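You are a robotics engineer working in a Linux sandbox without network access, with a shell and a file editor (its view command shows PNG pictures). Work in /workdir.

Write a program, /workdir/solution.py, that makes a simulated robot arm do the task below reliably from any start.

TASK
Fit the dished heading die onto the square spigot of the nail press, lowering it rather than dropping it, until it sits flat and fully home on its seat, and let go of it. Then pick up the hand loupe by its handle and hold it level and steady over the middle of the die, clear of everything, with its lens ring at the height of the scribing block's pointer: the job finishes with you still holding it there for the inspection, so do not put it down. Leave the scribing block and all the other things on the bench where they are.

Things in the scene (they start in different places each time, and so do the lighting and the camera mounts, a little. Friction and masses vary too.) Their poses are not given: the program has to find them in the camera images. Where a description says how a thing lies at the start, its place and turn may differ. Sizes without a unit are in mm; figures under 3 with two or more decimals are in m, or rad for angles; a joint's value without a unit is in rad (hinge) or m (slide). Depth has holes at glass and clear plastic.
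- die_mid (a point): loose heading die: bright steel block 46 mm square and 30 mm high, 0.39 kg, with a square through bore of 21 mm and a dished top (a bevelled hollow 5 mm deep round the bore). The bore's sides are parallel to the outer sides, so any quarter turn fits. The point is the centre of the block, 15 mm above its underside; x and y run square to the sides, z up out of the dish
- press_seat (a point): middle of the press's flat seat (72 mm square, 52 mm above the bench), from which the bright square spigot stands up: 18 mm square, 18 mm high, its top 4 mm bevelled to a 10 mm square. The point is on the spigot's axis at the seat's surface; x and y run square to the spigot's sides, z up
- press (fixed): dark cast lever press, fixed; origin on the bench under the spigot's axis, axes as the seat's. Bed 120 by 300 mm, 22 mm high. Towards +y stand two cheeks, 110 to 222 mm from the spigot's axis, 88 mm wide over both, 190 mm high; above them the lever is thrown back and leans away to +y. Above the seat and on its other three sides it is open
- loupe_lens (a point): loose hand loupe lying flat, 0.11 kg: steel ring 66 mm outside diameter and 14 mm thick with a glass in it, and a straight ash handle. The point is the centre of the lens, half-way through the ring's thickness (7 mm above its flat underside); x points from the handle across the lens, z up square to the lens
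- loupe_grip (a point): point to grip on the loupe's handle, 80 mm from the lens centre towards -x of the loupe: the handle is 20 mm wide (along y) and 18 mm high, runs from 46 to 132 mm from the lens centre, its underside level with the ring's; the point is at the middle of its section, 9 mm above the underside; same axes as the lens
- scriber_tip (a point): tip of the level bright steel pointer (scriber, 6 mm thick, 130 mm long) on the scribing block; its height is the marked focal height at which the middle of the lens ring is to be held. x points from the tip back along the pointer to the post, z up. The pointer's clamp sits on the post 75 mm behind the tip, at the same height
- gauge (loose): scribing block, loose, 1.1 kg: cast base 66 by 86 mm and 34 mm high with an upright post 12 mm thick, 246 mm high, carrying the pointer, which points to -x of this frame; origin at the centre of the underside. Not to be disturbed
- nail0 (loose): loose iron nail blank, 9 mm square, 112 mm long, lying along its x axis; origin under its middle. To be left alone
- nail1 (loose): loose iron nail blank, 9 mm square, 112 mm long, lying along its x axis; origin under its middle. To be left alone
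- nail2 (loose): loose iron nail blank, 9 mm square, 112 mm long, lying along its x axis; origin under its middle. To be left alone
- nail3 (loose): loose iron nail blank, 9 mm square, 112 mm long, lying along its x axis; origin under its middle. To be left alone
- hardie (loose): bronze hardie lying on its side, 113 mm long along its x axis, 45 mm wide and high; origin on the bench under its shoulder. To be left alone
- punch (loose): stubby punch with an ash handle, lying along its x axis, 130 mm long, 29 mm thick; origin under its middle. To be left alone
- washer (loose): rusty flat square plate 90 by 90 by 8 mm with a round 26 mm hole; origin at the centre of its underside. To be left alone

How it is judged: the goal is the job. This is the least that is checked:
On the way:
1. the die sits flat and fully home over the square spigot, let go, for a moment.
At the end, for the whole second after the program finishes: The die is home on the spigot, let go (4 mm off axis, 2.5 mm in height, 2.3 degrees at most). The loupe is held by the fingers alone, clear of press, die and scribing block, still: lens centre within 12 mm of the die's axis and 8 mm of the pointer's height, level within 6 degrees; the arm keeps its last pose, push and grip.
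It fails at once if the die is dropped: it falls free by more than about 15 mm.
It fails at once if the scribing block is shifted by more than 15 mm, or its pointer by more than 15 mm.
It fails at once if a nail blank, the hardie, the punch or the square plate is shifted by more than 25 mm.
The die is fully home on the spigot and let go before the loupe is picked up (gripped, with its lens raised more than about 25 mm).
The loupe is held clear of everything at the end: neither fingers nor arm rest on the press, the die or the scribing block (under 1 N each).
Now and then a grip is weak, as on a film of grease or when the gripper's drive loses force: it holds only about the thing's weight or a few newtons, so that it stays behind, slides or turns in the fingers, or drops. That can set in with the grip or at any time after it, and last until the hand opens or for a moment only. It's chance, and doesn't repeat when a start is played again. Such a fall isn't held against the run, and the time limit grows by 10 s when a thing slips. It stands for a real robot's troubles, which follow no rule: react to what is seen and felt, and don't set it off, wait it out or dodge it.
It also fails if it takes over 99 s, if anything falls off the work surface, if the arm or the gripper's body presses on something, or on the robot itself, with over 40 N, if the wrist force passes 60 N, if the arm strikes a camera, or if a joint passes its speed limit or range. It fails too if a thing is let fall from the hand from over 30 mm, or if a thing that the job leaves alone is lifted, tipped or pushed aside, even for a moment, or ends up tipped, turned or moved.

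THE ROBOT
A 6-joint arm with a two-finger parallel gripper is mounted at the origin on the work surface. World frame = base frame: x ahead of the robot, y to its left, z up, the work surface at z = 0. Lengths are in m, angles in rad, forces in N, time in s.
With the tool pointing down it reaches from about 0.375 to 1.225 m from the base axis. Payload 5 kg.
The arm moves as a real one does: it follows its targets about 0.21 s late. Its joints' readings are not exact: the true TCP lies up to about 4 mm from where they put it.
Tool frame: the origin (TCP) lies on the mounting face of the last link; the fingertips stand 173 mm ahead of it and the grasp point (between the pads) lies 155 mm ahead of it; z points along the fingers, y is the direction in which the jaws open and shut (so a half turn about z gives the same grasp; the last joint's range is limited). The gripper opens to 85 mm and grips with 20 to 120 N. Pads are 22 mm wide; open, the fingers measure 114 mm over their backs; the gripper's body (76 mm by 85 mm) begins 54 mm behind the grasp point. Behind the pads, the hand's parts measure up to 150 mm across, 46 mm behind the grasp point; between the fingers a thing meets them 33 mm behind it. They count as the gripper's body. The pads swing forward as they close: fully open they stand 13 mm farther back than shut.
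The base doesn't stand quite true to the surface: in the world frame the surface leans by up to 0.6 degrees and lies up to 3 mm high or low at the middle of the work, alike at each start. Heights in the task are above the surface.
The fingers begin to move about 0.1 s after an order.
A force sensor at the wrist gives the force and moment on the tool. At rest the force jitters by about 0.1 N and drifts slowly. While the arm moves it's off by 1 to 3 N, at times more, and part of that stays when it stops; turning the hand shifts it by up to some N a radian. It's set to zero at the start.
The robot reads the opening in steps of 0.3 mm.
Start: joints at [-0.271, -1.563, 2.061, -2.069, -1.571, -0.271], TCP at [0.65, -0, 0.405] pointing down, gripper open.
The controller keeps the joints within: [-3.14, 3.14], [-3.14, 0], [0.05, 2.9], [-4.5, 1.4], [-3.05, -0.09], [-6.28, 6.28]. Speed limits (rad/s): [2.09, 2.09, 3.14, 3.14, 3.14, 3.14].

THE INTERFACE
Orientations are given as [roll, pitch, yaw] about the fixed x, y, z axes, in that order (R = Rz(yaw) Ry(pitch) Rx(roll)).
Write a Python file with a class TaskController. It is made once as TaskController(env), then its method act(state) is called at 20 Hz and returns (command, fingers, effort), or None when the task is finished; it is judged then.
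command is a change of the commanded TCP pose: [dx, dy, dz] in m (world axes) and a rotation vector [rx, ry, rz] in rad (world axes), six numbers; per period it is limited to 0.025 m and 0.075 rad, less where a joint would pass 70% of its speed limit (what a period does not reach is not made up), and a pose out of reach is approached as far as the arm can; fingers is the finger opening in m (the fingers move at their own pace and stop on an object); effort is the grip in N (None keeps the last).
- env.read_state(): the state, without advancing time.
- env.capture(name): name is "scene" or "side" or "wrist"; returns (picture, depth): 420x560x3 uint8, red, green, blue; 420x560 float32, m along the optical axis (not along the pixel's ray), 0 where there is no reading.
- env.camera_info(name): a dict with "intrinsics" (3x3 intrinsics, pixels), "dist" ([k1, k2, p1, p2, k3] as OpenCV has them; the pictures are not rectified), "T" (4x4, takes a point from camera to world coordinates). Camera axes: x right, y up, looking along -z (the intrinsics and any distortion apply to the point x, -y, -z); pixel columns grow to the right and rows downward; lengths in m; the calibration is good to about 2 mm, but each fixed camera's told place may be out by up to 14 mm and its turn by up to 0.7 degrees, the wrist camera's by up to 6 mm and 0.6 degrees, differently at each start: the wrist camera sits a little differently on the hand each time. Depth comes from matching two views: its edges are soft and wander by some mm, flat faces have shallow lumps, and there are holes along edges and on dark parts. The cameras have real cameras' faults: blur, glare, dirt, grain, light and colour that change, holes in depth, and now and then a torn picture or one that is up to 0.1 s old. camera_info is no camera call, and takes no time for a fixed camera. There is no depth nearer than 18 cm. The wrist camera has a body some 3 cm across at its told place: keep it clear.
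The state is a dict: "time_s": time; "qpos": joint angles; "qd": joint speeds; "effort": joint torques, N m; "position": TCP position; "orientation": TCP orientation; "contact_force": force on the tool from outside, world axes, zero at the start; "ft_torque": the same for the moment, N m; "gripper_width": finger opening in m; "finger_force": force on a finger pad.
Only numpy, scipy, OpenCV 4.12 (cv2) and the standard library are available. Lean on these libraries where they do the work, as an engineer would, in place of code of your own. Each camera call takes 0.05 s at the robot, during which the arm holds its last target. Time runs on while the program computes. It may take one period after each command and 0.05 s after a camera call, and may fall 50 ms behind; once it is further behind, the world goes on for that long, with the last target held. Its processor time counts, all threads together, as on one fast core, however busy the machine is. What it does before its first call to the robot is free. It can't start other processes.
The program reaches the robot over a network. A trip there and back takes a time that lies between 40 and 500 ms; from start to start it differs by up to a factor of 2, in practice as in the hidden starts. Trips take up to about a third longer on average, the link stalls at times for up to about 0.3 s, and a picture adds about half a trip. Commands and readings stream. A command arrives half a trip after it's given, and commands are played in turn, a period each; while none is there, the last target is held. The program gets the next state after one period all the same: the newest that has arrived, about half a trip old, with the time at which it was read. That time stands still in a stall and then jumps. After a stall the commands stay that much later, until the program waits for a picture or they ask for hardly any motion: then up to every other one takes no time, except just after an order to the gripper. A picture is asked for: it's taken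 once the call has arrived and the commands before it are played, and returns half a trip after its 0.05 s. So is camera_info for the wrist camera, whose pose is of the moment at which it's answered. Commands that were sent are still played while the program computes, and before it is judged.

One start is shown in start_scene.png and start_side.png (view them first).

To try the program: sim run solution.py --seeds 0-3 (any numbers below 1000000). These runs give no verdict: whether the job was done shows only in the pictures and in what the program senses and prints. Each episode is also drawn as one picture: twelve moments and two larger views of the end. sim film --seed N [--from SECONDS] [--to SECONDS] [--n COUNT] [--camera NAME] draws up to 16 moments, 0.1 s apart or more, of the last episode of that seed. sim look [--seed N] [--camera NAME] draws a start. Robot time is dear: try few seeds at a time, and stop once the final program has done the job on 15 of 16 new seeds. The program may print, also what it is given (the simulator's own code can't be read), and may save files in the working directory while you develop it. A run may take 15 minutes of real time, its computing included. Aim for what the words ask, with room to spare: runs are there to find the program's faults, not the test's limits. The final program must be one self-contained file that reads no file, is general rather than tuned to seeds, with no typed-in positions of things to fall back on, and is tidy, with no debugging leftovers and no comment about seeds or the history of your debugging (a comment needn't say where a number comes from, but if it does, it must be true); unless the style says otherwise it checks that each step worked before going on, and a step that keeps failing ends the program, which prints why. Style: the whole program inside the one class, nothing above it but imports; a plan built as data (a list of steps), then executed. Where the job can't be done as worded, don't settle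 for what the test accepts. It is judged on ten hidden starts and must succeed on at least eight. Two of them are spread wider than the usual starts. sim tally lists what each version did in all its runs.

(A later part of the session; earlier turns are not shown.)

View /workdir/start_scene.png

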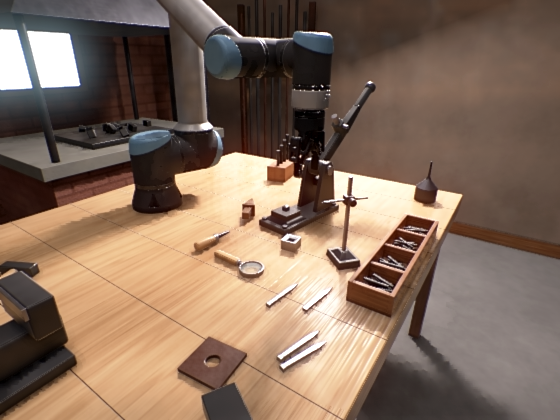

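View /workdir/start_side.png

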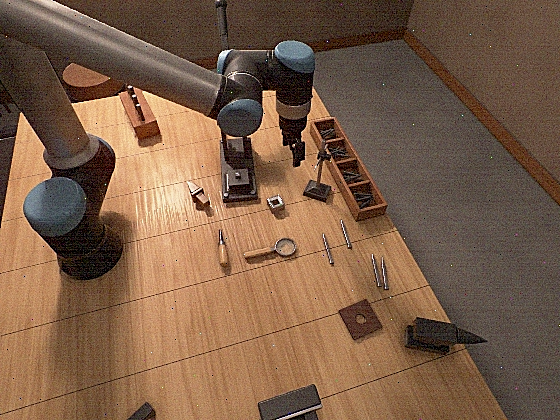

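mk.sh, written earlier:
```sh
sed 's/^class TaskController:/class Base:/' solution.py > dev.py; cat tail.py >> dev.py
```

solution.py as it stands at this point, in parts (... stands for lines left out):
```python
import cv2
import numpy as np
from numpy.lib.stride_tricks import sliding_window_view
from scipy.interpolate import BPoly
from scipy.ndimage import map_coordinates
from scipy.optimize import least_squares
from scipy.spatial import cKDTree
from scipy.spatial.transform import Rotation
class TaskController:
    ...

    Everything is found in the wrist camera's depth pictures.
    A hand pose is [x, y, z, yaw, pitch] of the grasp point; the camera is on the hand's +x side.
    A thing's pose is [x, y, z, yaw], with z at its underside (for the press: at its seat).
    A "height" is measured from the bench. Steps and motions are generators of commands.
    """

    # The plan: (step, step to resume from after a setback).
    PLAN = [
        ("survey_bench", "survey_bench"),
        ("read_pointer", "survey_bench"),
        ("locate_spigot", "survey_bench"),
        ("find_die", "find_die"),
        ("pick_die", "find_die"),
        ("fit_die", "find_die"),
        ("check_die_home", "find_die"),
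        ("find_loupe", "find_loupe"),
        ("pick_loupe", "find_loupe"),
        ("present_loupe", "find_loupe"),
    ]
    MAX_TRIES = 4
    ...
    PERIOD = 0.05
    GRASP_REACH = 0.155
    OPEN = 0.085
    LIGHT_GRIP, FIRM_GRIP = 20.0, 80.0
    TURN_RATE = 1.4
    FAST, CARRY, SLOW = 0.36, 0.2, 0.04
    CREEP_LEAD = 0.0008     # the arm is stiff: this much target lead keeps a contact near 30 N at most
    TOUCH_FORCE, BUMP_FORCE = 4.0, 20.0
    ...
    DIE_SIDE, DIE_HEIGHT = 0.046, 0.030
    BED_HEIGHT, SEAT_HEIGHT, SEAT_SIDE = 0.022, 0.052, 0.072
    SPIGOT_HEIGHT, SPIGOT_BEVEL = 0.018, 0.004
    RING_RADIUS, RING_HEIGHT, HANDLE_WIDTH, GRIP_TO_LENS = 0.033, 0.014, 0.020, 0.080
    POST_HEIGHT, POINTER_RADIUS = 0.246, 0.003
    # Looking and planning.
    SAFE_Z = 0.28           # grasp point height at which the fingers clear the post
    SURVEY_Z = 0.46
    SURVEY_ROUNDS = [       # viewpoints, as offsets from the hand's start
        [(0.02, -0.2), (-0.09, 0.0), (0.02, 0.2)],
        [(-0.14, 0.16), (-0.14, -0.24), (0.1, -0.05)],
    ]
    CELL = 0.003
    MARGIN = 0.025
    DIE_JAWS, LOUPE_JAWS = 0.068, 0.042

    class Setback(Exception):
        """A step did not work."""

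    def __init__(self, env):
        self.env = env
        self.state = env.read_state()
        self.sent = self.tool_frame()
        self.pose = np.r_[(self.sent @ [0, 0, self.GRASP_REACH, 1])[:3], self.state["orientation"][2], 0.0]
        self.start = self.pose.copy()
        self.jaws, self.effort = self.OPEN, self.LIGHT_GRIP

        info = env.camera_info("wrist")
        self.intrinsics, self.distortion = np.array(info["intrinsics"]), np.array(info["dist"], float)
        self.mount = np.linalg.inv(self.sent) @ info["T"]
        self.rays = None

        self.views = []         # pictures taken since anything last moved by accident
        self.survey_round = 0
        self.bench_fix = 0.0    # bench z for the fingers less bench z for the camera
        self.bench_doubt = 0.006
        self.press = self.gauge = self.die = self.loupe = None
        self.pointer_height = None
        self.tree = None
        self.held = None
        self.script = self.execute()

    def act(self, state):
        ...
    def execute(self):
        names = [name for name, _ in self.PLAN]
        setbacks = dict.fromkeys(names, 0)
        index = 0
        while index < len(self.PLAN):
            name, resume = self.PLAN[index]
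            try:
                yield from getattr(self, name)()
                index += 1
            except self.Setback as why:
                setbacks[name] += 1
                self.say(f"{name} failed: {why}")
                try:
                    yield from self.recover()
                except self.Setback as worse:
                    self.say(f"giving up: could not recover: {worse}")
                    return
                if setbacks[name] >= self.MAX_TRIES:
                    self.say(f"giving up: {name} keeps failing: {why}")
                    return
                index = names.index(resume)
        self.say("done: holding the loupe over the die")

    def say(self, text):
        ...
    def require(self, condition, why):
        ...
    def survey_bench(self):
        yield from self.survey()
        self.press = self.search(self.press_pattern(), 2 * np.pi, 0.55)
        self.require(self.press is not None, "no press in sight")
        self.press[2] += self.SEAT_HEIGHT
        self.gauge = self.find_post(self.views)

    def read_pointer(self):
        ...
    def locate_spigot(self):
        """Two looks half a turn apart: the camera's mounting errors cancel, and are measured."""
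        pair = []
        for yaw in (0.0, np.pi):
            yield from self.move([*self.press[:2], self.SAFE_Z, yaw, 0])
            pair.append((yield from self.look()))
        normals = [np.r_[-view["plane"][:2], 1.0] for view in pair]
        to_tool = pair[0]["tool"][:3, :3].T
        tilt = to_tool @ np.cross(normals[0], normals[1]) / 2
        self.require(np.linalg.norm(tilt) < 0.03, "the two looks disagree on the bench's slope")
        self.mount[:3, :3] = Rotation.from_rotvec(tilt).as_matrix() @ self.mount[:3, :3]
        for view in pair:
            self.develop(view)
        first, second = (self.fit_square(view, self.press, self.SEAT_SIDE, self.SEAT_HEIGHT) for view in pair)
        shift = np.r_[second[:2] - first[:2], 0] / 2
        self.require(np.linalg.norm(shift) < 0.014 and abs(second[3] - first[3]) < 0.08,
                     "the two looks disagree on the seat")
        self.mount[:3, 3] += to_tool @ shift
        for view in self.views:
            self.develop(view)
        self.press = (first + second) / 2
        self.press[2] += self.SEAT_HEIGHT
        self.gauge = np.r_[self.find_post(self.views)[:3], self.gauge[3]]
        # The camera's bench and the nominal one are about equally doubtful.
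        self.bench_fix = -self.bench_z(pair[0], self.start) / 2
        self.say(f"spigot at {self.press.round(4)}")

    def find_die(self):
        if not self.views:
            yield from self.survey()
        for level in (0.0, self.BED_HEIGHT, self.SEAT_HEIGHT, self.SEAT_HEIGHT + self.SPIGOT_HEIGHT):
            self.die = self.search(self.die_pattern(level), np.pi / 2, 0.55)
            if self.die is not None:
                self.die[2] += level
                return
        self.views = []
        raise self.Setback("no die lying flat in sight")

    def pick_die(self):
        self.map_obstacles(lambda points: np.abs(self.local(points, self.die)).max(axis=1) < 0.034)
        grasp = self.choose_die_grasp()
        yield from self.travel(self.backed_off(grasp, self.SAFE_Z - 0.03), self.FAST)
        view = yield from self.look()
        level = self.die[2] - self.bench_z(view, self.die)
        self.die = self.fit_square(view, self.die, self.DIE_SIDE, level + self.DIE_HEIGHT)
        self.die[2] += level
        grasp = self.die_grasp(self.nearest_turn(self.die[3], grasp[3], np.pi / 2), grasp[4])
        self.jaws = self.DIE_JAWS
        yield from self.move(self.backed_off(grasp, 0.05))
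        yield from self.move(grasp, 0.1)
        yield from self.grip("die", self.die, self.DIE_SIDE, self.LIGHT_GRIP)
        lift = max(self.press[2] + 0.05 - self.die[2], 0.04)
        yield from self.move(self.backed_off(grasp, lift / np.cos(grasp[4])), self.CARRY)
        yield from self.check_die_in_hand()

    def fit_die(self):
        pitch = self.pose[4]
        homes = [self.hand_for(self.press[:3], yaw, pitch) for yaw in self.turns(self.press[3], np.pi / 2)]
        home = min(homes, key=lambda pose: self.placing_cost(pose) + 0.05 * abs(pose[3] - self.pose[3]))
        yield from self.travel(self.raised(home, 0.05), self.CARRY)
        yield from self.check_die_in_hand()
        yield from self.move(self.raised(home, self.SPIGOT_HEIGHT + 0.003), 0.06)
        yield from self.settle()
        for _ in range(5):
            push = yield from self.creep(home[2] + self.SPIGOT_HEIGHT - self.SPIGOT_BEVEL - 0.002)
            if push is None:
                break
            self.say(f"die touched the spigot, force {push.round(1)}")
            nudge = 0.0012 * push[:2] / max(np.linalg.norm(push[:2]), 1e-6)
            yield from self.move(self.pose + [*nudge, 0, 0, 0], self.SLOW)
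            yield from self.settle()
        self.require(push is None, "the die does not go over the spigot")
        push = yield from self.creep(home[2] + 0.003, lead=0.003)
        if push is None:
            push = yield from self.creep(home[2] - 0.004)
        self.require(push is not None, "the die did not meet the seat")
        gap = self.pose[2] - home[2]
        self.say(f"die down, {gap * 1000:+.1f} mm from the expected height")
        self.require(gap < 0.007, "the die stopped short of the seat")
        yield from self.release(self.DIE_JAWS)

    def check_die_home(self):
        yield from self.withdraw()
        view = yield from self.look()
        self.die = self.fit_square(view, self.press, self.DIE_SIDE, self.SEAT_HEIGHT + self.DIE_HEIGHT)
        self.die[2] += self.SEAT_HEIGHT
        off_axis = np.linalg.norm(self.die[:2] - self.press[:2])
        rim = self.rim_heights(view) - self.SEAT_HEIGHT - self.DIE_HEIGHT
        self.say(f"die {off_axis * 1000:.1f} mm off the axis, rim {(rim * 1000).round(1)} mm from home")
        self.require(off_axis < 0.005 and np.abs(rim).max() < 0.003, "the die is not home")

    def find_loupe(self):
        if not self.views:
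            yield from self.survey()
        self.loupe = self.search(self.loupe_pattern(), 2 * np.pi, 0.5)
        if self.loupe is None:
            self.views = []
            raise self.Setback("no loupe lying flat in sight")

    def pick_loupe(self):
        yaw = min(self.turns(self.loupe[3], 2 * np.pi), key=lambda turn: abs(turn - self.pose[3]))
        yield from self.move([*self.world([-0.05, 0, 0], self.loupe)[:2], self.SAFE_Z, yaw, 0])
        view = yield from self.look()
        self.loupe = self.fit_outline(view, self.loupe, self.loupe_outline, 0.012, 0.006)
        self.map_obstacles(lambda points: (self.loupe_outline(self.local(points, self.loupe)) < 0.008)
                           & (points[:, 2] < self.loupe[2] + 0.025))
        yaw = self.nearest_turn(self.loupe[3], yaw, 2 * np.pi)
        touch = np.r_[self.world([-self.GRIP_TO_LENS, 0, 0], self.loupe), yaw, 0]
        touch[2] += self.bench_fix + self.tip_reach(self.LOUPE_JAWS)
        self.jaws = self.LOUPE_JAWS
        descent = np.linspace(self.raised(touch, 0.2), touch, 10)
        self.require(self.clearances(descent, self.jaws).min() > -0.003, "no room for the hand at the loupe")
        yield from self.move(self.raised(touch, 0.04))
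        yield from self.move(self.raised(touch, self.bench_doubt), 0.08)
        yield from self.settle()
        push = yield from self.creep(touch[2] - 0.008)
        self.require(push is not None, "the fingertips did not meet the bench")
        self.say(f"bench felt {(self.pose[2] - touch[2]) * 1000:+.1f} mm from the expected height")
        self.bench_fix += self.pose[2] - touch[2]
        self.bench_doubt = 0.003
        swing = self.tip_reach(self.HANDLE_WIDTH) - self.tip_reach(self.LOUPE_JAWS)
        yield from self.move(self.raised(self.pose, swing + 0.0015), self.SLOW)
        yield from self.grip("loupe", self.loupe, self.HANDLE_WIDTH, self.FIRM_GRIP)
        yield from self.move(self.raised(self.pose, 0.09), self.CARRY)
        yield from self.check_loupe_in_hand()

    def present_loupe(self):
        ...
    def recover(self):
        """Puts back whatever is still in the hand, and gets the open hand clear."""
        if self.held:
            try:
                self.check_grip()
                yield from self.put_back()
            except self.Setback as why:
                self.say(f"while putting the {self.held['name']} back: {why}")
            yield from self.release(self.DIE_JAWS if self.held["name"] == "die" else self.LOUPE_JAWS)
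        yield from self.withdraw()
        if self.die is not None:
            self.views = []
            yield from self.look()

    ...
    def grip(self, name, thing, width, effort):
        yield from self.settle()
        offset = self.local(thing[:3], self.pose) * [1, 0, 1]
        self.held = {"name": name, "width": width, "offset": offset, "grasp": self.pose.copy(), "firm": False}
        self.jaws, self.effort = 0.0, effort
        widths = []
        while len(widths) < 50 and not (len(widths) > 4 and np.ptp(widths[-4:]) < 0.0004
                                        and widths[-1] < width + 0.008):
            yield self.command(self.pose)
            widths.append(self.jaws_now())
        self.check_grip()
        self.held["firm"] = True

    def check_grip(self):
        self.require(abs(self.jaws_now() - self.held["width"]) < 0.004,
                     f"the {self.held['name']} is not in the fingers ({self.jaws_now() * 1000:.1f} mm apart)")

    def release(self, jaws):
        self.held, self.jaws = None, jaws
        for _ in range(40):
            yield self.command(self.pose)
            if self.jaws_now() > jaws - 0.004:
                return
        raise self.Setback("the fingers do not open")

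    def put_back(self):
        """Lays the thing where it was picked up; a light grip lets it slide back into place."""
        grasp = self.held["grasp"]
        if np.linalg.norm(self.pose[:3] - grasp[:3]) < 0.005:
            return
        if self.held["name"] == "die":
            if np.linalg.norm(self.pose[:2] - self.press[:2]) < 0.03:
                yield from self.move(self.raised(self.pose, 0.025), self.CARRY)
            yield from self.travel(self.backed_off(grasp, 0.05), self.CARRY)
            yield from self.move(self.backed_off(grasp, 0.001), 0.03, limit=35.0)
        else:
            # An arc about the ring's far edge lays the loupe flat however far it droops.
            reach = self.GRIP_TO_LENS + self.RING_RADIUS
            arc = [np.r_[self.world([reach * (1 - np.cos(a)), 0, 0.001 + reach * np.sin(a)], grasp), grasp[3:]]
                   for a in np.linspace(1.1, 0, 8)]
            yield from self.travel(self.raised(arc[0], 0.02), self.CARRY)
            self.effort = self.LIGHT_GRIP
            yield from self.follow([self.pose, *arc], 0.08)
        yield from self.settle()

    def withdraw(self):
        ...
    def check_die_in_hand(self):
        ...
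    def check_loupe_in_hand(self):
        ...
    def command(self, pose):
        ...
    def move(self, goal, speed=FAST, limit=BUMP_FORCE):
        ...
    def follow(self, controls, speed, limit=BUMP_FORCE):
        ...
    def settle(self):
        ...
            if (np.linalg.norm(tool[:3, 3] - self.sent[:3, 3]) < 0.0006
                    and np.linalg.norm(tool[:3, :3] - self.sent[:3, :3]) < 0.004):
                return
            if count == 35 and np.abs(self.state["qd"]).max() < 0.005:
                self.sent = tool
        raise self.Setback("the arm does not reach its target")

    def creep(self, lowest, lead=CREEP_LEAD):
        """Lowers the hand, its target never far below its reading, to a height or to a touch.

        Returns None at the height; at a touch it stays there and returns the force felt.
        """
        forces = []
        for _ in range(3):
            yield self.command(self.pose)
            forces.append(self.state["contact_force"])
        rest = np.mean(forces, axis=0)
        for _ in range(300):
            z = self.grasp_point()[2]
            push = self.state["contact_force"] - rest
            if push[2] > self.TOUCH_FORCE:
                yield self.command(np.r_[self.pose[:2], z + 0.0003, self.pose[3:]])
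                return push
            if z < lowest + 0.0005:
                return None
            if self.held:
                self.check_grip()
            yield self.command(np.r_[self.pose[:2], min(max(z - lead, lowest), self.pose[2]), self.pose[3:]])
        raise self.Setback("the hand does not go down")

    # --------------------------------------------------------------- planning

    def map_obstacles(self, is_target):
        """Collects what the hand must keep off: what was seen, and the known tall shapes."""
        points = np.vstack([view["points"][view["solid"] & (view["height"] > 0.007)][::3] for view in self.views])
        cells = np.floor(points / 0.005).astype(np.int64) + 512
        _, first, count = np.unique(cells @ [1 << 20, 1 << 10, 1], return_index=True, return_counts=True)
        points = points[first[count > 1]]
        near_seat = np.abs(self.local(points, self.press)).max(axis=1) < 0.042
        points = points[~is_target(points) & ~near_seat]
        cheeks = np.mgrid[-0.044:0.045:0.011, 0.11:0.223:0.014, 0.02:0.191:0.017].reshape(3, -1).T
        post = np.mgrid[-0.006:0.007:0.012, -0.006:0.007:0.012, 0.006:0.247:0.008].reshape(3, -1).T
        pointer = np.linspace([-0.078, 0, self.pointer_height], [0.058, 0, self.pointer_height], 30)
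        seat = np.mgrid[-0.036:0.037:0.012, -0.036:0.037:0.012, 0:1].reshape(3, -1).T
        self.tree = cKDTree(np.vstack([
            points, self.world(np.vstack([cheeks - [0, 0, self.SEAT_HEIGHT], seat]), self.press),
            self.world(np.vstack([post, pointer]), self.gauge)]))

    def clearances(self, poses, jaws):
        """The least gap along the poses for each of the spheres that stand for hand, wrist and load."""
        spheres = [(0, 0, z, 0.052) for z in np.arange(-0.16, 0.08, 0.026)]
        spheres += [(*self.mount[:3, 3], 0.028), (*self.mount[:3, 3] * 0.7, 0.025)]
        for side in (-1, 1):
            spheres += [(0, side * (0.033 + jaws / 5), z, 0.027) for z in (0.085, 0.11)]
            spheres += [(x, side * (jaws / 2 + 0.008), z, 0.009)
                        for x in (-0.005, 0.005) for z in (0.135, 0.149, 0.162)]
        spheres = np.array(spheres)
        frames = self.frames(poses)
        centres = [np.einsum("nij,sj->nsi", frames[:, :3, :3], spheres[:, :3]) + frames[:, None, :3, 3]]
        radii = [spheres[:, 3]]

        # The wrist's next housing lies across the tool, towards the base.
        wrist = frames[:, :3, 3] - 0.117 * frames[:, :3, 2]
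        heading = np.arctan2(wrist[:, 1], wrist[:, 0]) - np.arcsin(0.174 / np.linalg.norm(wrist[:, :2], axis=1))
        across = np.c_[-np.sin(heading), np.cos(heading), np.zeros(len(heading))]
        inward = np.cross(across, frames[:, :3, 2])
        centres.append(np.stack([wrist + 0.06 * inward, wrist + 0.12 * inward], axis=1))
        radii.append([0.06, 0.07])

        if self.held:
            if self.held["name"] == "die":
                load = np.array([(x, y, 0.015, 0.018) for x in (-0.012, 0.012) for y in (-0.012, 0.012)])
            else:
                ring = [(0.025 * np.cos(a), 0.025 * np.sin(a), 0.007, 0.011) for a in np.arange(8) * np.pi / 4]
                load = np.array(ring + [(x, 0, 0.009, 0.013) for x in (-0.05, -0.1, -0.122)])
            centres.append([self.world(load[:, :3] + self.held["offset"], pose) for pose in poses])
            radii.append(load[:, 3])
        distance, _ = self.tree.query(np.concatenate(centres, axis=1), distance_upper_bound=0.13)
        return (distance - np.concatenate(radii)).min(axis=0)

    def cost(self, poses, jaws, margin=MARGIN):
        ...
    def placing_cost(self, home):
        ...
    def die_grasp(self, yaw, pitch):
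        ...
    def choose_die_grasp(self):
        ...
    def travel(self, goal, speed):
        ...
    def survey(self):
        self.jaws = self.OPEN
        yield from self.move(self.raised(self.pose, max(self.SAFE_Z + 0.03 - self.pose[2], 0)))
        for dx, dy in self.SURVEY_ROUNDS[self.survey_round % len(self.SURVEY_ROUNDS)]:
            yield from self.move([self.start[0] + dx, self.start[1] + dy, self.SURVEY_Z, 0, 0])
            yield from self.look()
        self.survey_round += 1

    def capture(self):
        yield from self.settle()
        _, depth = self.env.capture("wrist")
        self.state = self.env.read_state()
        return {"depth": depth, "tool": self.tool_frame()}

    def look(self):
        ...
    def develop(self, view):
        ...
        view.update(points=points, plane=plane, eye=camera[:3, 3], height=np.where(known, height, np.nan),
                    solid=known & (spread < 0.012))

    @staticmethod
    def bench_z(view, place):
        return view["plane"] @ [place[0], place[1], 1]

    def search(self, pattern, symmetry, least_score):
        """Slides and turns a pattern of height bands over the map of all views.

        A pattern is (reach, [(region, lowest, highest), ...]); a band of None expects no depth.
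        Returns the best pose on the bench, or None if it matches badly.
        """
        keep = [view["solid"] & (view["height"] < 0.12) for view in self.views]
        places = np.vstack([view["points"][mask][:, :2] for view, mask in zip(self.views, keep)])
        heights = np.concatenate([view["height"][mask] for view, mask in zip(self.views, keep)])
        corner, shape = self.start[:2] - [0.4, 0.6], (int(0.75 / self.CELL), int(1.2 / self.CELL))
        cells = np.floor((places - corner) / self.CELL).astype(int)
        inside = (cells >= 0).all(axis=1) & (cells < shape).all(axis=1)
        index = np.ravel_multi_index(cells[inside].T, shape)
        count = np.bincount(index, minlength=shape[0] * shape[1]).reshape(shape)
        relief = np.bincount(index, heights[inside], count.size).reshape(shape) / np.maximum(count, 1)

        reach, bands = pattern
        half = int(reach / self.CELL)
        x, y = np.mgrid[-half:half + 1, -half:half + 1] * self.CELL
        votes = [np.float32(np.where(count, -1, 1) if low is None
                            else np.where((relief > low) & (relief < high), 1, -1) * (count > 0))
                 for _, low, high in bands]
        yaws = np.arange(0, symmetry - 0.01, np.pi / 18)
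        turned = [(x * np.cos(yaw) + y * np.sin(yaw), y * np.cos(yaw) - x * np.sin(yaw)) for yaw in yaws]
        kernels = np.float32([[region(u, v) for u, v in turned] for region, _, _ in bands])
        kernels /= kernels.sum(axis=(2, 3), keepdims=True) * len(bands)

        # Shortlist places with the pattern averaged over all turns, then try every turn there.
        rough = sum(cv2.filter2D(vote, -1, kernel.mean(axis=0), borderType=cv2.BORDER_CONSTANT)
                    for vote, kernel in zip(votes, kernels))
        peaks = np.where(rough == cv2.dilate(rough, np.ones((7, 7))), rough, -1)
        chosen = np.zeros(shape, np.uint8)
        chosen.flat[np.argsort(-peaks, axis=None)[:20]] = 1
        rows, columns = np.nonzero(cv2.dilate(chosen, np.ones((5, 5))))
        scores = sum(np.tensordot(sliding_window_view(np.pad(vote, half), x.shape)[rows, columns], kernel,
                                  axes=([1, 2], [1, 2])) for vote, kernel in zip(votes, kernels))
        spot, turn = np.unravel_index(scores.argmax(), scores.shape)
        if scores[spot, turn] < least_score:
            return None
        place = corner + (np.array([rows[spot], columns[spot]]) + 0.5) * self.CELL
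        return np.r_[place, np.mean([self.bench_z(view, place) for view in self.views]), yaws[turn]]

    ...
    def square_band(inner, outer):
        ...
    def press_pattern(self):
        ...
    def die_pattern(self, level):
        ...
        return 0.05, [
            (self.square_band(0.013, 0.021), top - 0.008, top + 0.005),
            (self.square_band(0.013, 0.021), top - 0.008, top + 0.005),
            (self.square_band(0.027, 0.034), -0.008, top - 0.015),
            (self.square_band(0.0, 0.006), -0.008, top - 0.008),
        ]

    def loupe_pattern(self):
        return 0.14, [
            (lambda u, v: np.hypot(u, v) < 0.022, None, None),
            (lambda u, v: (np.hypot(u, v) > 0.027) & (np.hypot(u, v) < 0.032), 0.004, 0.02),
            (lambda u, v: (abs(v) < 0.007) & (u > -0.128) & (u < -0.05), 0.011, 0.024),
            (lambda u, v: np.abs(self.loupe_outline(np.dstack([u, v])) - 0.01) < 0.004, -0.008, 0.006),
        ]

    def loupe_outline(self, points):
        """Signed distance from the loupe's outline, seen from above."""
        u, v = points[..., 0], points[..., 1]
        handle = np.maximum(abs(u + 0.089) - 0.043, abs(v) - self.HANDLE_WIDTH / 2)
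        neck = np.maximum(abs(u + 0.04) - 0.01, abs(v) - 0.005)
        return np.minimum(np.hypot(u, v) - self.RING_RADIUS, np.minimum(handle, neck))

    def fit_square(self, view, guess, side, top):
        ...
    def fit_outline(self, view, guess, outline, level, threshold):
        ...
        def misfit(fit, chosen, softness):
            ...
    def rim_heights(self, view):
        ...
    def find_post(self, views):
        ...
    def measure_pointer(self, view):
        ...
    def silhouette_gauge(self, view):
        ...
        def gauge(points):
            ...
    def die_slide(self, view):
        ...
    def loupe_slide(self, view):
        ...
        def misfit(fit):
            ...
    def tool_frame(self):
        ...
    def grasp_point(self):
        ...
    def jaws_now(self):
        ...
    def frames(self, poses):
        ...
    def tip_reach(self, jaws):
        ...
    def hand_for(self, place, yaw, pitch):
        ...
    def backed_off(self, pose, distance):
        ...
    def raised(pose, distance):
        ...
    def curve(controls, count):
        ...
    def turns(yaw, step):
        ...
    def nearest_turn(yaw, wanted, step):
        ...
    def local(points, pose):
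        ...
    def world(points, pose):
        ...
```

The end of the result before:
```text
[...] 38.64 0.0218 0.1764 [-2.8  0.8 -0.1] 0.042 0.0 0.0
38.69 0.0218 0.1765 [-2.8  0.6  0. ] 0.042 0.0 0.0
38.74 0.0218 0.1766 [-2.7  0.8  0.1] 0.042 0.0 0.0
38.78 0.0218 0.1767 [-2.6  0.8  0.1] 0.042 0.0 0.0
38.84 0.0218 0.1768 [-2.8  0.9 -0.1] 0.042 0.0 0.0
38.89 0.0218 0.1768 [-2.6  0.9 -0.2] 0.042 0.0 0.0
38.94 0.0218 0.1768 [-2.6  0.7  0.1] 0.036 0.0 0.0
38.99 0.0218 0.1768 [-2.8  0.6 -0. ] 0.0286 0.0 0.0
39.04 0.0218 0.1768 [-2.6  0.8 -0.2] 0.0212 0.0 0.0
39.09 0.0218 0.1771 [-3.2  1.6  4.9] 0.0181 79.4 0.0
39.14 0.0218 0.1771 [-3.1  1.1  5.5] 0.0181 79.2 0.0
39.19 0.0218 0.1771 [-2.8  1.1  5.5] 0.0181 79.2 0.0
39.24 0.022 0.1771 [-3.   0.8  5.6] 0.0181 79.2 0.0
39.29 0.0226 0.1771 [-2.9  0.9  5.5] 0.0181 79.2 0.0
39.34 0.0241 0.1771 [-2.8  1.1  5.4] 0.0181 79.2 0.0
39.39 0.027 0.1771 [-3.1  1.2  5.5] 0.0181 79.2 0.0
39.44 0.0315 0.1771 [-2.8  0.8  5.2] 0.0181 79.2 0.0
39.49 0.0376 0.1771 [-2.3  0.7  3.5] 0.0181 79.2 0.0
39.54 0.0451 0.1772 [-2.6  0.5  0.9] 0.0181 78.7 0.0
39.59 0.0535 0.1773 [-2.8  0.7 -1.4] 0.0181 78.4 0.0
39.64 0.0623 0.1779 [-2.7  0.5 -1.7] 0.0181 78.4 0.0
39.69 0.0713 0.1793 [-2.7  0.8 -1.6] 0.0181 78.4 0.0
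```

```bash
cd /workdir; python3 - <<'E'
import pickle,numpy as np,cv2
np.set_printoptions(precision=3,suppress=True,linewidth=200)
D=pickle.load(open('/workdir/data/r86382.pkl','rb'))
for st,p,j,e,h in D['log']:
    t=st['time_s']
    if 45.2<t<48: print(round(t,2),p[2].round(4),st['position'][2].round(4),st['contact_force'].round(1),st['ft_torque'],round(st['gripper_width'],4),round(st['finger_force'],1),j)
o=[]
for i in (86382,456197):
    D=pickle.load(open(f'/workdir/data/r{i}.pkl','rb'))
    s=D['shots'][-2]; ci=s['ci']; p=D['press'][:3]+[0,0,.09]
    q=np.linalg.inv(ci['T'])@np.r_[p,1]; u=ci['intrinsics']@(q[:3]*[1,-1,-1]); u=(u/u[2]).astype(int)
    o.append(cv2.resize(s['im'][u[1]-50:u[1]+50,u[0]-60:u[0]+60,::-1],None,fx=7,fy=7,interpolation=cv2.INTER_CUBIC))
cv2.imwrite('m.png',np.hstack(o))
E
sim film --seed 1 --from 45 --to 47.6 --n 12 --camera wrist
```

View /workdir/m.png

```text
45.24 0.023 0.1776 [0.5 5.8 0.2] [ 0.014 -0.004  0.011] 0.042 0.0 0.0
45.29 0.023 0.1778 [0.9 5.7 0.4] [ 0.014 -0.006  0.012] 0.042 0.0 0.0
45.34 0.023 0.1778 [0.9 5.5 0.3] [ 0.041 -0.011  0.004] 0.042 0.0 0.0
45.39 0.023 0.1779 [1.  5.6 0.1] [ 0.029 -0.017  0.011] 0.042 0.0 0.0
45.43 0.023 0.1779 [0.7 5.4 0.1] [ 0.024 -0.018  0.007] 0.042 0.0 0.0
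45.49 0.023 0.178 [1.1 5.7 0.3] [0.022 0.008 0.015] 0.042 0.0 0.0
45.54 0.023 0.178 [1.1 5.7 0. ] [ 0.026 -0.005  0.003] 0.0383 0.0 0.0
45.59 0.023 0.178 [ 1.1  5.8 -0. ] [ 0.027 -0.002  0.   ] 0.0312 0.0 0.0
45.64 0.023 0.178 [ 1.3  5.6 -0.3] [ 0.015 -0.02   0.017] 0.0239 0.0 0.0
45.69 0.023 0.1782 [2.2 5.6 4.1] [ 0.109 -0.22   0.029] 0.0181 79.9 0.0
45.74 0.023 0.1783 [0.8 6.1 5.4] [ 0.279 -0.024  0.032] 0.0181 79.9 0.0
45.79 0.023 0.1783 [0.8 6.3 5.5] [0.257 0.001 0.035] 0.0181 79.9 0.0
45.84 0.0231 0.1783 [0.5 6.  5.6] [ 0.263 -0.015  0.045] 0.0181 79.9 0.0
45.89 0.0237 0.1783 [0.5 6.2 5.4] [ 0.253 -0.017  0.039] 0.0181 79.9 0.0
45.94 0.0253 0.1783 [0.7 6.1 5.7] [ 0.256 -0.008  0.037] 0.0181 79.9 0.0
45.99 0.0282 0.1783 [0.6 6.2 5.6] [ 0.261 -0.003  0.047] 0.0181 79.9 0.0
46.04 0.0327 0.1783 [0.9 6.  5.7] [ 0.262 -0.015  0.036] 0.0181 79.9 0.0
46.09 0.0388 0.1783 [0.5 6.2 5.6] [ 0.266 -0.013  0.042] 0.0181 79.9 0.0
46.14 0.0462 0.1783 [0.8 6.  4.7] [ 0.217 -0.09   0.036] 0.0181 79.9 0.0
46.19 0.0546 0.1783 [1.3 5.  1.9] [-0.024 -0.27   0.008] 0.0181 79.5 0.0
46.23 0.0635 0.1784 [ 1.2  5.5 -0.2] [-0.001 -0.073 -0.021] 0.0181 79.2 0.0
46.29 0.0725 0.1788 [ 0.8  5.6 -1.3] [-0.012 -0.018  0.02 ] 0.0181 79.0 0.0
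46.34 0.0814 0.1799 [ 1.   5.6 -1.9] [-0.014 -0.022  0.004] 0.0181 79.0 0.0
46.39 0.0898 0.1819 [ 0.4  6.1 -1.9] [-0.028 -0.002  0.013] 0.0181 79.0 0.0
46.44 0.0972 0.185 [ 0.4  6.2 -2. ] [-0.03  -0.012  0.023] 0.0181 79.0 0.0
46.48 0.1033 0.1885 [ 0.6  6.1 -1.2] [-0.02  -0.017  0.015] 0.0181 79.0 0.0
46.54 0.1078 0.1947 [ 0.6  5.7 -1.6] [-0.025  0.003  0.003] 0.0181 79.0 0.0
46.58 0.1107 0.2001 [ 0.1  5.8 -1.7] [-0.023 -0.004  0.021] 0.0181 79.0 0.0
46.64 0.1123 0.2085 [ 0.8  5.1 -1.8] [-0.026 -0.02   0.007] 0.0181 79.0 0.0
46.69 0.1129 0.2163 [ 1.4  5.7 -1.6] [-0.019 -0.018  0.023] 0.0181 78.0 0.0
46.73 0.113 0.2229 [ 1.   5.1 -0.9] [ 0.023 -0.001  0.008] 0.0192 39.5 0.0
46.79 0.113 0.2322 [ 1.2  5.2 -1.1] [-0.021 -0.016  0.001] 0.0178 83.1 0.0
46.84 0.113 0.2398 [ 1.2  5.7 -0.9] [-0.036 -0.02   0.014] 0.0178 83.1 0.0
46.89 0.113 0.2466 [ 0.6  5.7 -0.6] [-0.025 -0.009  0.015] 0.0178 83.1 0.0
46.94 0.113 0.2523 [ 0.2  6.2 -0.1] [-0.02   0.002  0.013] 0.0178 83.1 0.0
46.99 0.113 0.257 [ 0.8  5.6 -0.1] [-0.02  -0.006  0.016] 0.0178 83.1 0.0
47.04 0.113 0.2605 [ 0.5  5.9 -0.5] [-0.016 -0.008  0.018] 0.0178 83.1 0.0
47.09 0.113 0.263 [ 1.2  5.7 -0.6] [-0.026 -0.007  0.017] 0.0178 83.1 0.0
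47.14 0.113 0.2647 [ 0.9  5.9 -1. ] [-0.02  -0.015  0.019] 0.0178 83.1 0.0
47.19 0.113 0.2658 [ 0.8  5.7 -0.8] [-0.029 -0.003  0.022] 0.0178 83.1 0.0
47.24 0.113 0.2666 [ 1.   5.6 -0.9] [-0.029 -0.027  0.013] 0.0178 83.1 0.0
47.29 0.113 0.267 [ 0.8  5.5 -0.8] [-0.025 -0.006  0.011] 0.0178 83.1 0.0
47.34 0.113 0.2674 [ 1.   5.5 -1.1] [-0.038 -0.005  0.017] 0.0178 83.1 0.0
47.39 0.113 0.2676 [ 0.8  5.4 -1.3] [-0.018 -0.003  0.011] 0.0178 83.1 0.0
47.82 0.1131 0.2679 [ 1.2  5.3 -1. ] [-0.026 -0.01   0.004] 0.0178 83.1 0.0
47.87 0.1133 0.2679 [ 0.6  5.5 -1. ] [-0.026 -0.016  0.021] 0.0178 83.1 0.0
47.92 0.1137 0.2679 [ 0.8  5.4 -1.1] [-0.024 -0.003  0.   ] 0.0178 83.1 0.0
47.97 0.1143 0.2679 [ 0.7  5.4 -1.3] [-0.018 -0.013  0.001] 0.0178 83.1 0.0
picture: /workdir/pics/part_0_1.png
```

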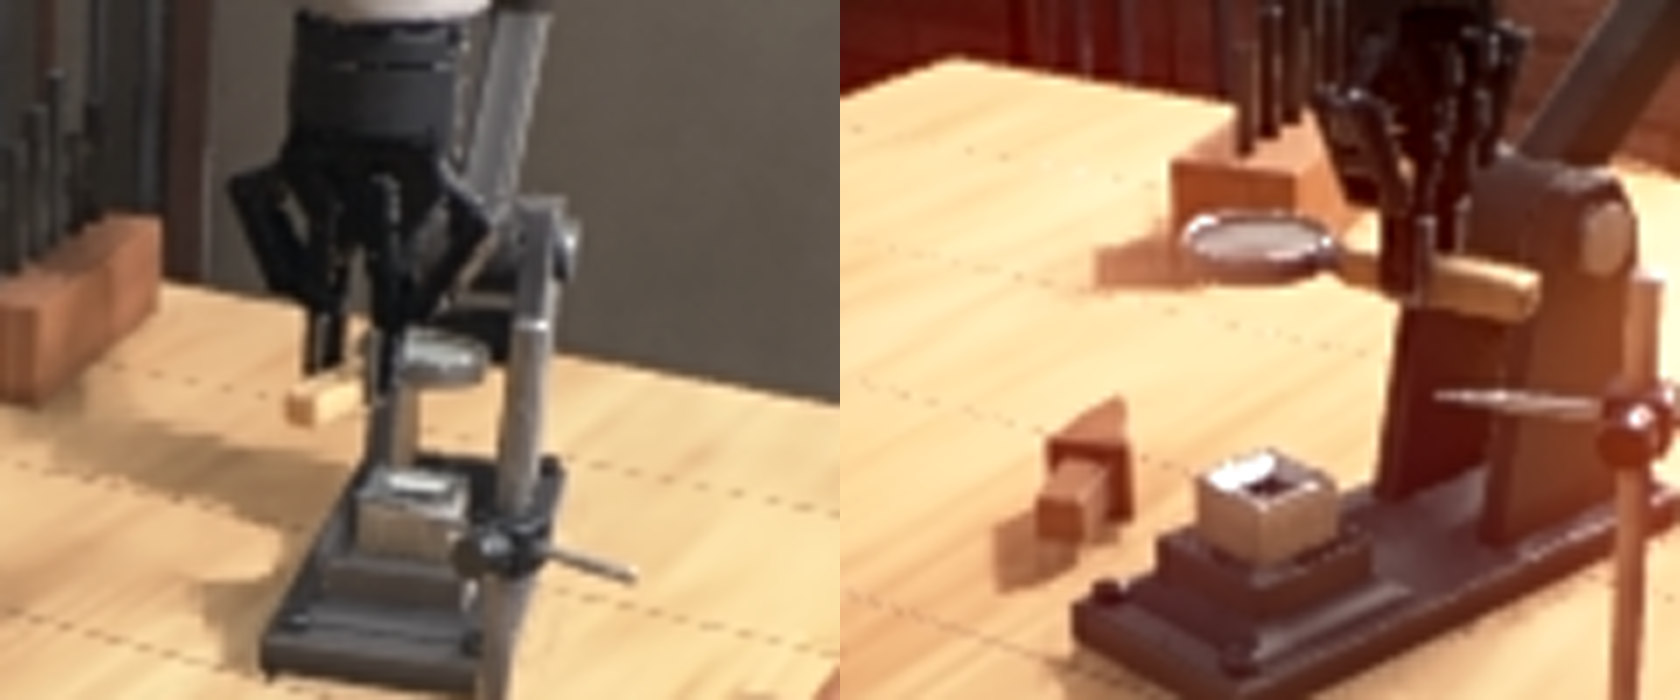

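```bash
cd /workdir; python3 - <<'E'
s=open('solution.py').read()
def rep(a,b):
    global s
    assert s.count(a)==1,(s.count(a),a)
    s=s.replace(a,b)
def between(a,b,new):
    global s
    i=s.index(a); j=s.index(b,i); s=s[:i]+new+s[j:]
rep('''                yield from getattr(self, name)()
                index += 1
''','''                skip_to = yield from getattr(self, name)()
                index = names.index(skip_to) if skip_to else index + 1
''')
rep("    # The plan: (step, step to resume from after a setback).","    # The plan: (step, step to resume from after a setback). A step may return a later step to skip to.")
rep("        self.tree = None\n","        self.obstacles, self.tree = np.empty((0, 3)), None\n")
rep('''        self.gauge = np.r_[self.find_post(self.views)[:3], self.gauge[3]]
''','''        self.gauge = np.r_[self.find_post(self.views)[:3], self.gauge[3]]
''')
between("    def find_die(self)","    def pick_die",'''    def find_die(self):
        levels = (0.0, self.SEAT_HEIGHT, self.BED_HEIGHT, self.SEAT_HEIGHT + self.SPIGOT_HEIGHT)
        self.die = yield from self.find("die", self.die_pattern, levels, np.pi / 2)
        if np.linalg.norm(self.die[:3] - self.press[:3]) < 0.008 and not self.die_misfitted:
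            return "check_die_home"

''')
rep("        self.held = None\n        self.script","        self.held = None\n        self.die_misfitted = False\n        self.script")
rep('''        self.map_obstacles(lambda points: np.abs(self.local(points, self.die)).max(axis=1) < 0.034)
        grasp = self.choose''','''        self.map_obstacles(self.die, self.die_outline, self.DIE_HEIGHT)
        grasp = self.choose''')
rep('''        self.die[2] += level
        grasp = self.die_grasp(self.nearest''','''        self.die[2] += level
        self.die_misfitted = False
        self.map_obstacles(self.die, self.die_outline, self.DIE_HEIGHT)
        grasp = self.die_grasp(self.nearest''')
between("        for _ in range(5):\n            push","    def check_die_home",'''        for _ in range(5):
            push = yield from self.creep(home[2] - 0.004)
            gap = self.pose[2] - home[2]
            self.say(f"die touched {gap * 1000:+.1f} mm from the seat's expected height")
            if gap < 0.003:
                break
            # Caught on the spigot: give way to its sideways push.
            nudge = 0.0009 * push[:2] / np.linalg.norm(push[:2])
            yield from self.move(self.pose + [*nudge, 0.0005, 0, 0], self.SLOW)
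            yield from self.settle()
        # A die that has slid down in the fingers is home early; the next step's look decides.
        self.require(gap < 0.01, "the die does not go over the spigot")
        yield from self.release(self.DIE_JAWS)

''')
rep('''        yield from self.withdraw()
        view = yield from self.look()
        self.die = self.fit_square(view, self.press,''','''        yield from self.withdraw()
        if np.linalg.norm(self.pose[:2] - self.press[:2]) > 0.02 + 0.25 * abs(self.pose[4]):
            yield from self.move([*self.press[:2], self.SAFE_Z, self.pose[3], 0])
        view = yield from self.look()
        self.die_misfitted = True
        self.die = self.fit_square(view, self.press,''')
rep('''"the die is not home")
''','''"the die is not home")
        self.die_misfitted = False
''')
between("    def find_loupe(self)","    def pick_loupe",'''    def find_loupe(self):
        self.loupe = yield from self.find("loupe", self.loupe_pattern, (0.0,), 2 * np.pi)

''')
rep('''        self.map_obstacles(lambda points: (self.loupe_outline(self.local(points, self.loupe)) < 0.008)
                           & (points[:, 2] < self.loupe[2] + 0.025))
''','''        self.map_obstacles(self.loupe, self.loupe_outline, self.HANDLE_WIDTH)
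''')
rep('''        push = yield from self.creep(touch[2] - 0.008)
        self.require(push is not None, "the fingertips did not meet the bench")
''','''        yield from self.creep(touch[2] - 0.008)
''')
rep('''            try:
                self.check_grip()
''','''            self.held["slipping"] = True
            try:
                self.check_grip()
''')
rep('''"grasp": self.pose.copy(), "firm": False}''','''"grasp": self.pose.copy(),
                     "slipping": False, "weak_for": 0}''')
rep('''        self.check_grip()
        self.held["firm"] = True
''','''        self.check_grip()
        self.require(not self.held["weak_for"], "the grip is weak")
''')
between("    def check_grip","    def release",'''    def check_grip(self):
        held = self.held
        self.require(abs(self.jaws_now() - held["width"]) < 0.005,
                     f"the {held['name']} is not in the fingers ({self.jaws_now() * 1000:.1f} mm apart)")
        held["weak_for"] = held["weak_for"] + 1 if self.state["finger_force"] < 0.4 * self.effort else 0
        self.require(held["slipping"] or held["weak_for"] < 5, "the grip has gone weak")

''')
rep('''            if np.linalg.norm(self.pose[:2] - self.press[:2]) < 0.03:
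                yield from self.move(self.raised(self.pose, 0.025), self.CARRY)
''','''            if np.linalg.norm(self.pose[:2] - self.press[:2]) < 0.03:
                clear = self.press[2] + 0.06 - self.held["offset"][2]
                yield from self.move(self.raised(self.pose, clear - self.pose[2]), 0.08)
''')
rep('''            yield from self.travel(self.raised(arc[0], 0.02), self.CARRY)
''','''            if np.linalg.norm(self.pose[:2] - self.press[:2]) < 0.18:
                clear = self.press[2] + self.DIE_HEIGHT + reach + 0.03
                yield from self.move(self.raised(self.pose, max(clear - self.pose[2], 0)), self.CARRY)
            yield from self.travel(self.raised(arc[0], 0.03), self.CARRY)
''')
between("    def creep(","    # --------------------------------------------------------------- planning",'''    def creep(self, lowest):
        """Lowers the hand, its target never far below its reading, to a touch; returns the peak force."""
        rest = np.mean((yield from self.feel(3)), axis=0)
        for _ in range(500):
            z = self.grasp_point()[2]
            if self.state["contact_force"][2] - rest[2] > self.TOUCH_FORCE:
                self.pose[2] = z + 0.0003
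                return max((yield from self.feel(8)) - rest, key=np.linalg.norm)
            self.require(z > lowest, "nothing was felt where it should be")
            if self.held:
                self.check_grip()
            self.pose[2] = min(z - self.CREEP_LEAD, self.pose[2])
            yield self.command(self.pose)
        raise self.Setback("the hand does not go down")

    def feel(self, count):
        forces = []
        for _ in range(count):
            yield self.command(self.pose)
            forces.append(self.state["contact_force"])
        return np.array(forces)

''')
between("    def map_obstacles","        cheeks =",'''    def map_obstacles(self, target, outline, height):
        """Collects what the hand must keep off: all that was seen but the target, and the known tall shapes."""
        for view in self.views:
            if not view["mapped"]:
                view["mapped"] = True
                points = view["points"][view["solid"] & (view["height"] > 0.007)][::2]
                cells = np.floor(points / 0.005).astype(np.int64) + 512
                _, first, count = np.unique(cells @ [1 << 20, 1 << 10, 1], return_index=True, return_counts=True)
                self.obstacles = np.vstack([self.obstacles, points[first[count > 1]]])
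        on_target, on_seat = self.local(self.obstacles, target), self.local(self.obstacles, self.press)
        keep = (outline(on_target) > 0.01) | (on_target[:, 2] > height + 0.012)
        keep &= (np.abs(on_seat[:, :2]).max(axis=1) > 0.042) | (on_seat[:, 2] > self.SPIGOT_HEIGHT + 0.006)
        self.obstacles = self.obstacles[keep]
''')
rep("            points, self.world(np.vstack([cheeks","            self.obstacles, self.world(np.vstack([cheeks")
rep('''"tool": self.tool_frame()}''','''"tool": self.tool_frame(), "mapped": False}''')
rep('''(-0.05, -0.1, -0.122)])
''','''(-0.05, -0.1, -0.122)])
                if self.held["slipping"]:
                    load = np.vstack([load, (-0.025, 0, -0.05, 0.033), (-0.075, 0, -0.07, 0.033)])
''')
rep('''    def capture(self):''','''    def find(self, name, pattern, levels, symmetry):
        """Searches the present views for a thing lying on one of some levels, then fresh surveys."""
        for attempt in range(3):
            if attempt:
                yield from self.survey()
            for level in levels:
                pose = self.search(pattern(level), symmetry)
                if pose is not None:
                    return pose + [0, 0, level, 0]
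        raise self.Setback(f"no {name} lying flat in sight")

    def capture(self):''')
rep("def search(self, pattern, symmetry, least_score)","def search(self, pattern, symmetry)")
rep("< least_score:","< self.LEAST_MATCH:")
rep("    CELL = 0.003\n","    CELL = 0.003\n    LEAST_MATCH = 0.55\n")
rep("2 * np.pi, 0.55)","2 * np.pi)")
between("    def loupe_pattern","    def loupe_outline",'''    def loupe_pattern(self, level):
        return 0.14, [
            (lambda u, v: np.hypot(u, v) < 0.022, None, None),
            (lambda u, v: (np.hypot(u, v) > 0.027) & (np.hypot(u, v) < 0.032), level + 0.004, level + 0.02),
            (lambda u, v: (abs(v) < 0.007) & (u > -0.128) & (u < -0.05), level + 0.011, level + 0.024),
            (lambda u, v: np.abs(self.loupe_outline(np.dstack([u, v])) - 0.01) < 0.004, -0.008, level + 0.006),
        ]

    def die_outline(self, points):
        return np.abs(points[:, :2]).max(axis=1) - self.DIE_SIDE / 2

''')
open('solution.py','w').write(s)
E
sh mk.sh; sim run dev.py --seeds 3-8
```

```text
seed 3: ran (69.42 s, 0.53 s of it while the program computed)
  peaks (forces smoothed over 0.04 s; joint_speed as a share of its limit): {'wrist_N': 18.83, 'joint_speed': 0.44}
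  printed:
    id 969836
    [  8.7 s] pointer 164.1 mm above the bench
    [ 14.3 s] spigot at [0.5962 0.2059 0.0541 0.0347]
    [ 14.3 s] die at [ 0.5185 -0.1545  0.0019  0.5236], hand leaning 0 degrees
    [ 21.8 s] die in hand: edges [ 0.6 -0.3] mm from where they belong
    [ 25.0 s] die in hand: edges [ 0.8 -0.4] mm from where they belong
    [ 35.1 s] die touched -0.1 mm from the seat's expected height
    [ 37.4 s] die 1.1 mm off the axis, rim [0.3 0.  0.1 0.5] mm from home
    [ 46.4 s] bench felt +1.0 mm from the expected height
    [ 48.0 s] pick_loupe failed: the grip has gone weak
    [ 60.6 s] bench felt +0.0 mm from the expected height
    [ 63.7 s] loupe in hand: droop -1.1 degrees, slid -1.5, -0.0 mm
    [ 67.5 s] loupe in hand: droop -1.1 degrees, slid -1.6, -0.1 mm
    [ 67.5 s] done: holding the loupe over the die
seed 4: ran (53.33 s, 0.6 s of it while the program computed)
  peaks (forces smoothed over 0.04 s; joint_speed as a share of its limit): {'wrist_N': 15.84, 'joint_speed': 0.44}
  printed:
    id 378664
    [  8.6 s] pointer 192.3 mm above the bench
    [ 14.1 s] spigot at [0.4944 0.1468 0.0456 6.0238]
    [ 14.1 s] die at [ 0.6175 -0.1425 -0.0049  0.1745], hand leaning 0 degrees
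    [ 21.3 s] die in hand: edges [-0.2 -0.4] mm from where they belong
    [ 24.3 s] die in hand: edges [-0.1 -0.4] mm from where they belong
    [ 35.9 s] die touched -0.3 mm from the seat's expected height
    [ 38.5 s] die 1.4 mm off the axis, rim [0.4 0.2 0.3 0.7] mm from home
    [ 44.6 s] bench felt +5.9 mm from the expected height
    [ 47.8 s] loupe in hand: droop -0.4 degrees, slid -0.6, 0.2 mm
    [ 51.3 s] loupe in hand: droop -0.3 degrees, slid -0.7, 0.1 mm
    [ 51.3 s] done: holding the loupe over the die
seed 5: ran (67.5 s, 0.48 s of it while the program computed)
  peaks (forces smoothed over 0.04 s; joint_speed as a share of its limit): {'wrist_N': 23.55, 'joint_speed': 0.44}
  printed:
    id 578869
    [  8.9 s] pointer 168.9 mm above the bench
    [ 14.6 s] spigot at [0.5752 0.3131 0.0473 6.1325]
    [ 14.6 s] die at [ 0.4645  0.0225 -0.0058  1.3963], hand leaning 0 degrees
    [ 22.1 s] die in hand: edges [ 0.6 -0.3] mm from where they belong
    [ 25.2 s] die in hand: edges [ 0.6 -0.3] mm from where they belong
    [ 36.6 s] die touched -0.1 mm from the seat's expected height
    [ 39.0 s] die 1.0 mm off the axis, rim [0.3 0.5 0.6 0.6] mm from home
    [ 46.9 s] bench felt +3.4 mm from the expected height
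    [ 48.6 s] pick_loupe failed: the grip has gone weak
    [ 49.1 s] while putting the loupe back: the loupe is not in the fingers (12.4 mm apart)
    [ 58.1 s] bench felt -0.0 mm from the expected height
    [ 61.6 s] loupe in hand: droop -2.6 degrees, slid -1.1, 0.1 mm
    [ 65.4 s] loupe in hand: droop -2.7 degrees, slid -1.2, 0.1 mm
    [ 65.4 s] done: holding the loupe over the die
seed 6: ran (56.07 s, 0.83 s of it while the program computed)
  peaks (forces smoothed over 0.04 s; joint_speed as a share of its limit): {'wrist_N': 20.64, 'joint_speed': 0.44}
  printed:
    id 749511
    [  8.9 s] pointer 153.6 mm above the bench
    [ 14.6 s] spigot at [ 0.4665  0.1016  0.0573 -0.0922]
    [ 14.6 s] die at [ 0.4885 -0.1185  0.0062  0.1745], hand leaning 0 degrees
    [ 22.6 s] die in hand: edges [1.1 0.8] mm from where they belong
    [ 25.1 s] die in hand: edges [1.1 0.8] mm from where they belong
    [ 36.0 s] die touched +0.6 mm from the seat's expected height
    [ 38.4 s] die 1.0 mm off the axis, rim [-0.3 -0.4 -0.5  0.1] mm from home
    [ 47.7 s] bench felt +0.0 mm from the expected height
    [ 51.0 s] loupe in hand: droop 0.9 degrees, slid 0.6, 0.4 mm
    [ 53.9 s] loupe in hand: droop 0.9 degrees, slid 0.6, 0.4 mm
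    [ 53.9 s] done: holding the loupe over the die
seed 7: ran (55.77 s, 0.54 s of it while the program computed)
  peaks (forces smoothed over 0.04 s; joint_speed as a share of its limit): {'wrist_N': 17.89, 'joint_speed': 0.5}
  printed:
    id 127669
    [  8.5 s] pointer 193.4 mm above the bench
    [ 14.1 s] spigot at [0.5944 0.2447 0.0525 6.1013]
    [ 14.1 s] die at [ 4.675e-01 -1.155e-01 -5.000e-04  8.727e-01], hand leaning 0 degrees
    [ 21.6 s] die in hand: edges [ 0.6 -0.4] mm from where they belong
    [ 24.9 s] die in hand: edges [ 0.6 -0.4] mm from where they belong
    [ 35.4 s] die touched -0.3 mm from the seat's expected height
    [ 37.7 s] die 0.9 mm off the axis, rim [ 0.2  0.1 -0.   0.5] mm from home
    [ 46.4 s] bench felt +1.6 mm from the expected height
    [ 49.5 s] loupe in hand: droop -0.6 degrees, slid 1.0, -0.1 mm
    [ 53.8 s] loupe in hand: droop -0.6 degrees, slid 1.0, -0.1 mm
    [ 53.8 s] done: holding the loupe over the die
seed 8: stopped at 28.89 s: the force at the wrist passed 60 N (28.89 s, 0.36 s of it while the program computed)
  peaks (forces smoothed over 0.04 s; joint_speed as a share of its limit): {'wrist_N': 60.34, 'joint_speed': 0.44}
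  printed:
    id 192563
    [  8.4 s] pointer 162.5 mm above the bench
    [ 13.9 s] spigot at [0.4636 0.162  0.0527 0.1573]
    [ 13.9 s] die at [ 0.6115 -0.1515  0.003   0.5236], hand leaning 0 degrees
    [ 20.9 s] die in hand: edges [-0.9 -0.9] mm from where they belong
    [ 23.8 s] die in hand: edges [-2.7 -0.8] mm from where they belong
    [ 23.8 s] fit_die failed: the die has shifted in the fingers
    [ 28.8 s] while putting the die back: the hand ran into something
seed 3 drawn, picture: /workdir/pics/film_18_3.png
seed 4 drawn, picture: /workdir/pics/film_18_4.png
seed 5 drawn, picture: /workdir/pics/film_18_5.png
seed 6 drawn, picture: /workdir/pics/film_18_6.png
seed 7 drawn, picture: /workdir/pics/film_18_7.png
seed 8 drawn, picture: /workdir/pics/film_18_8.png
6 run
```

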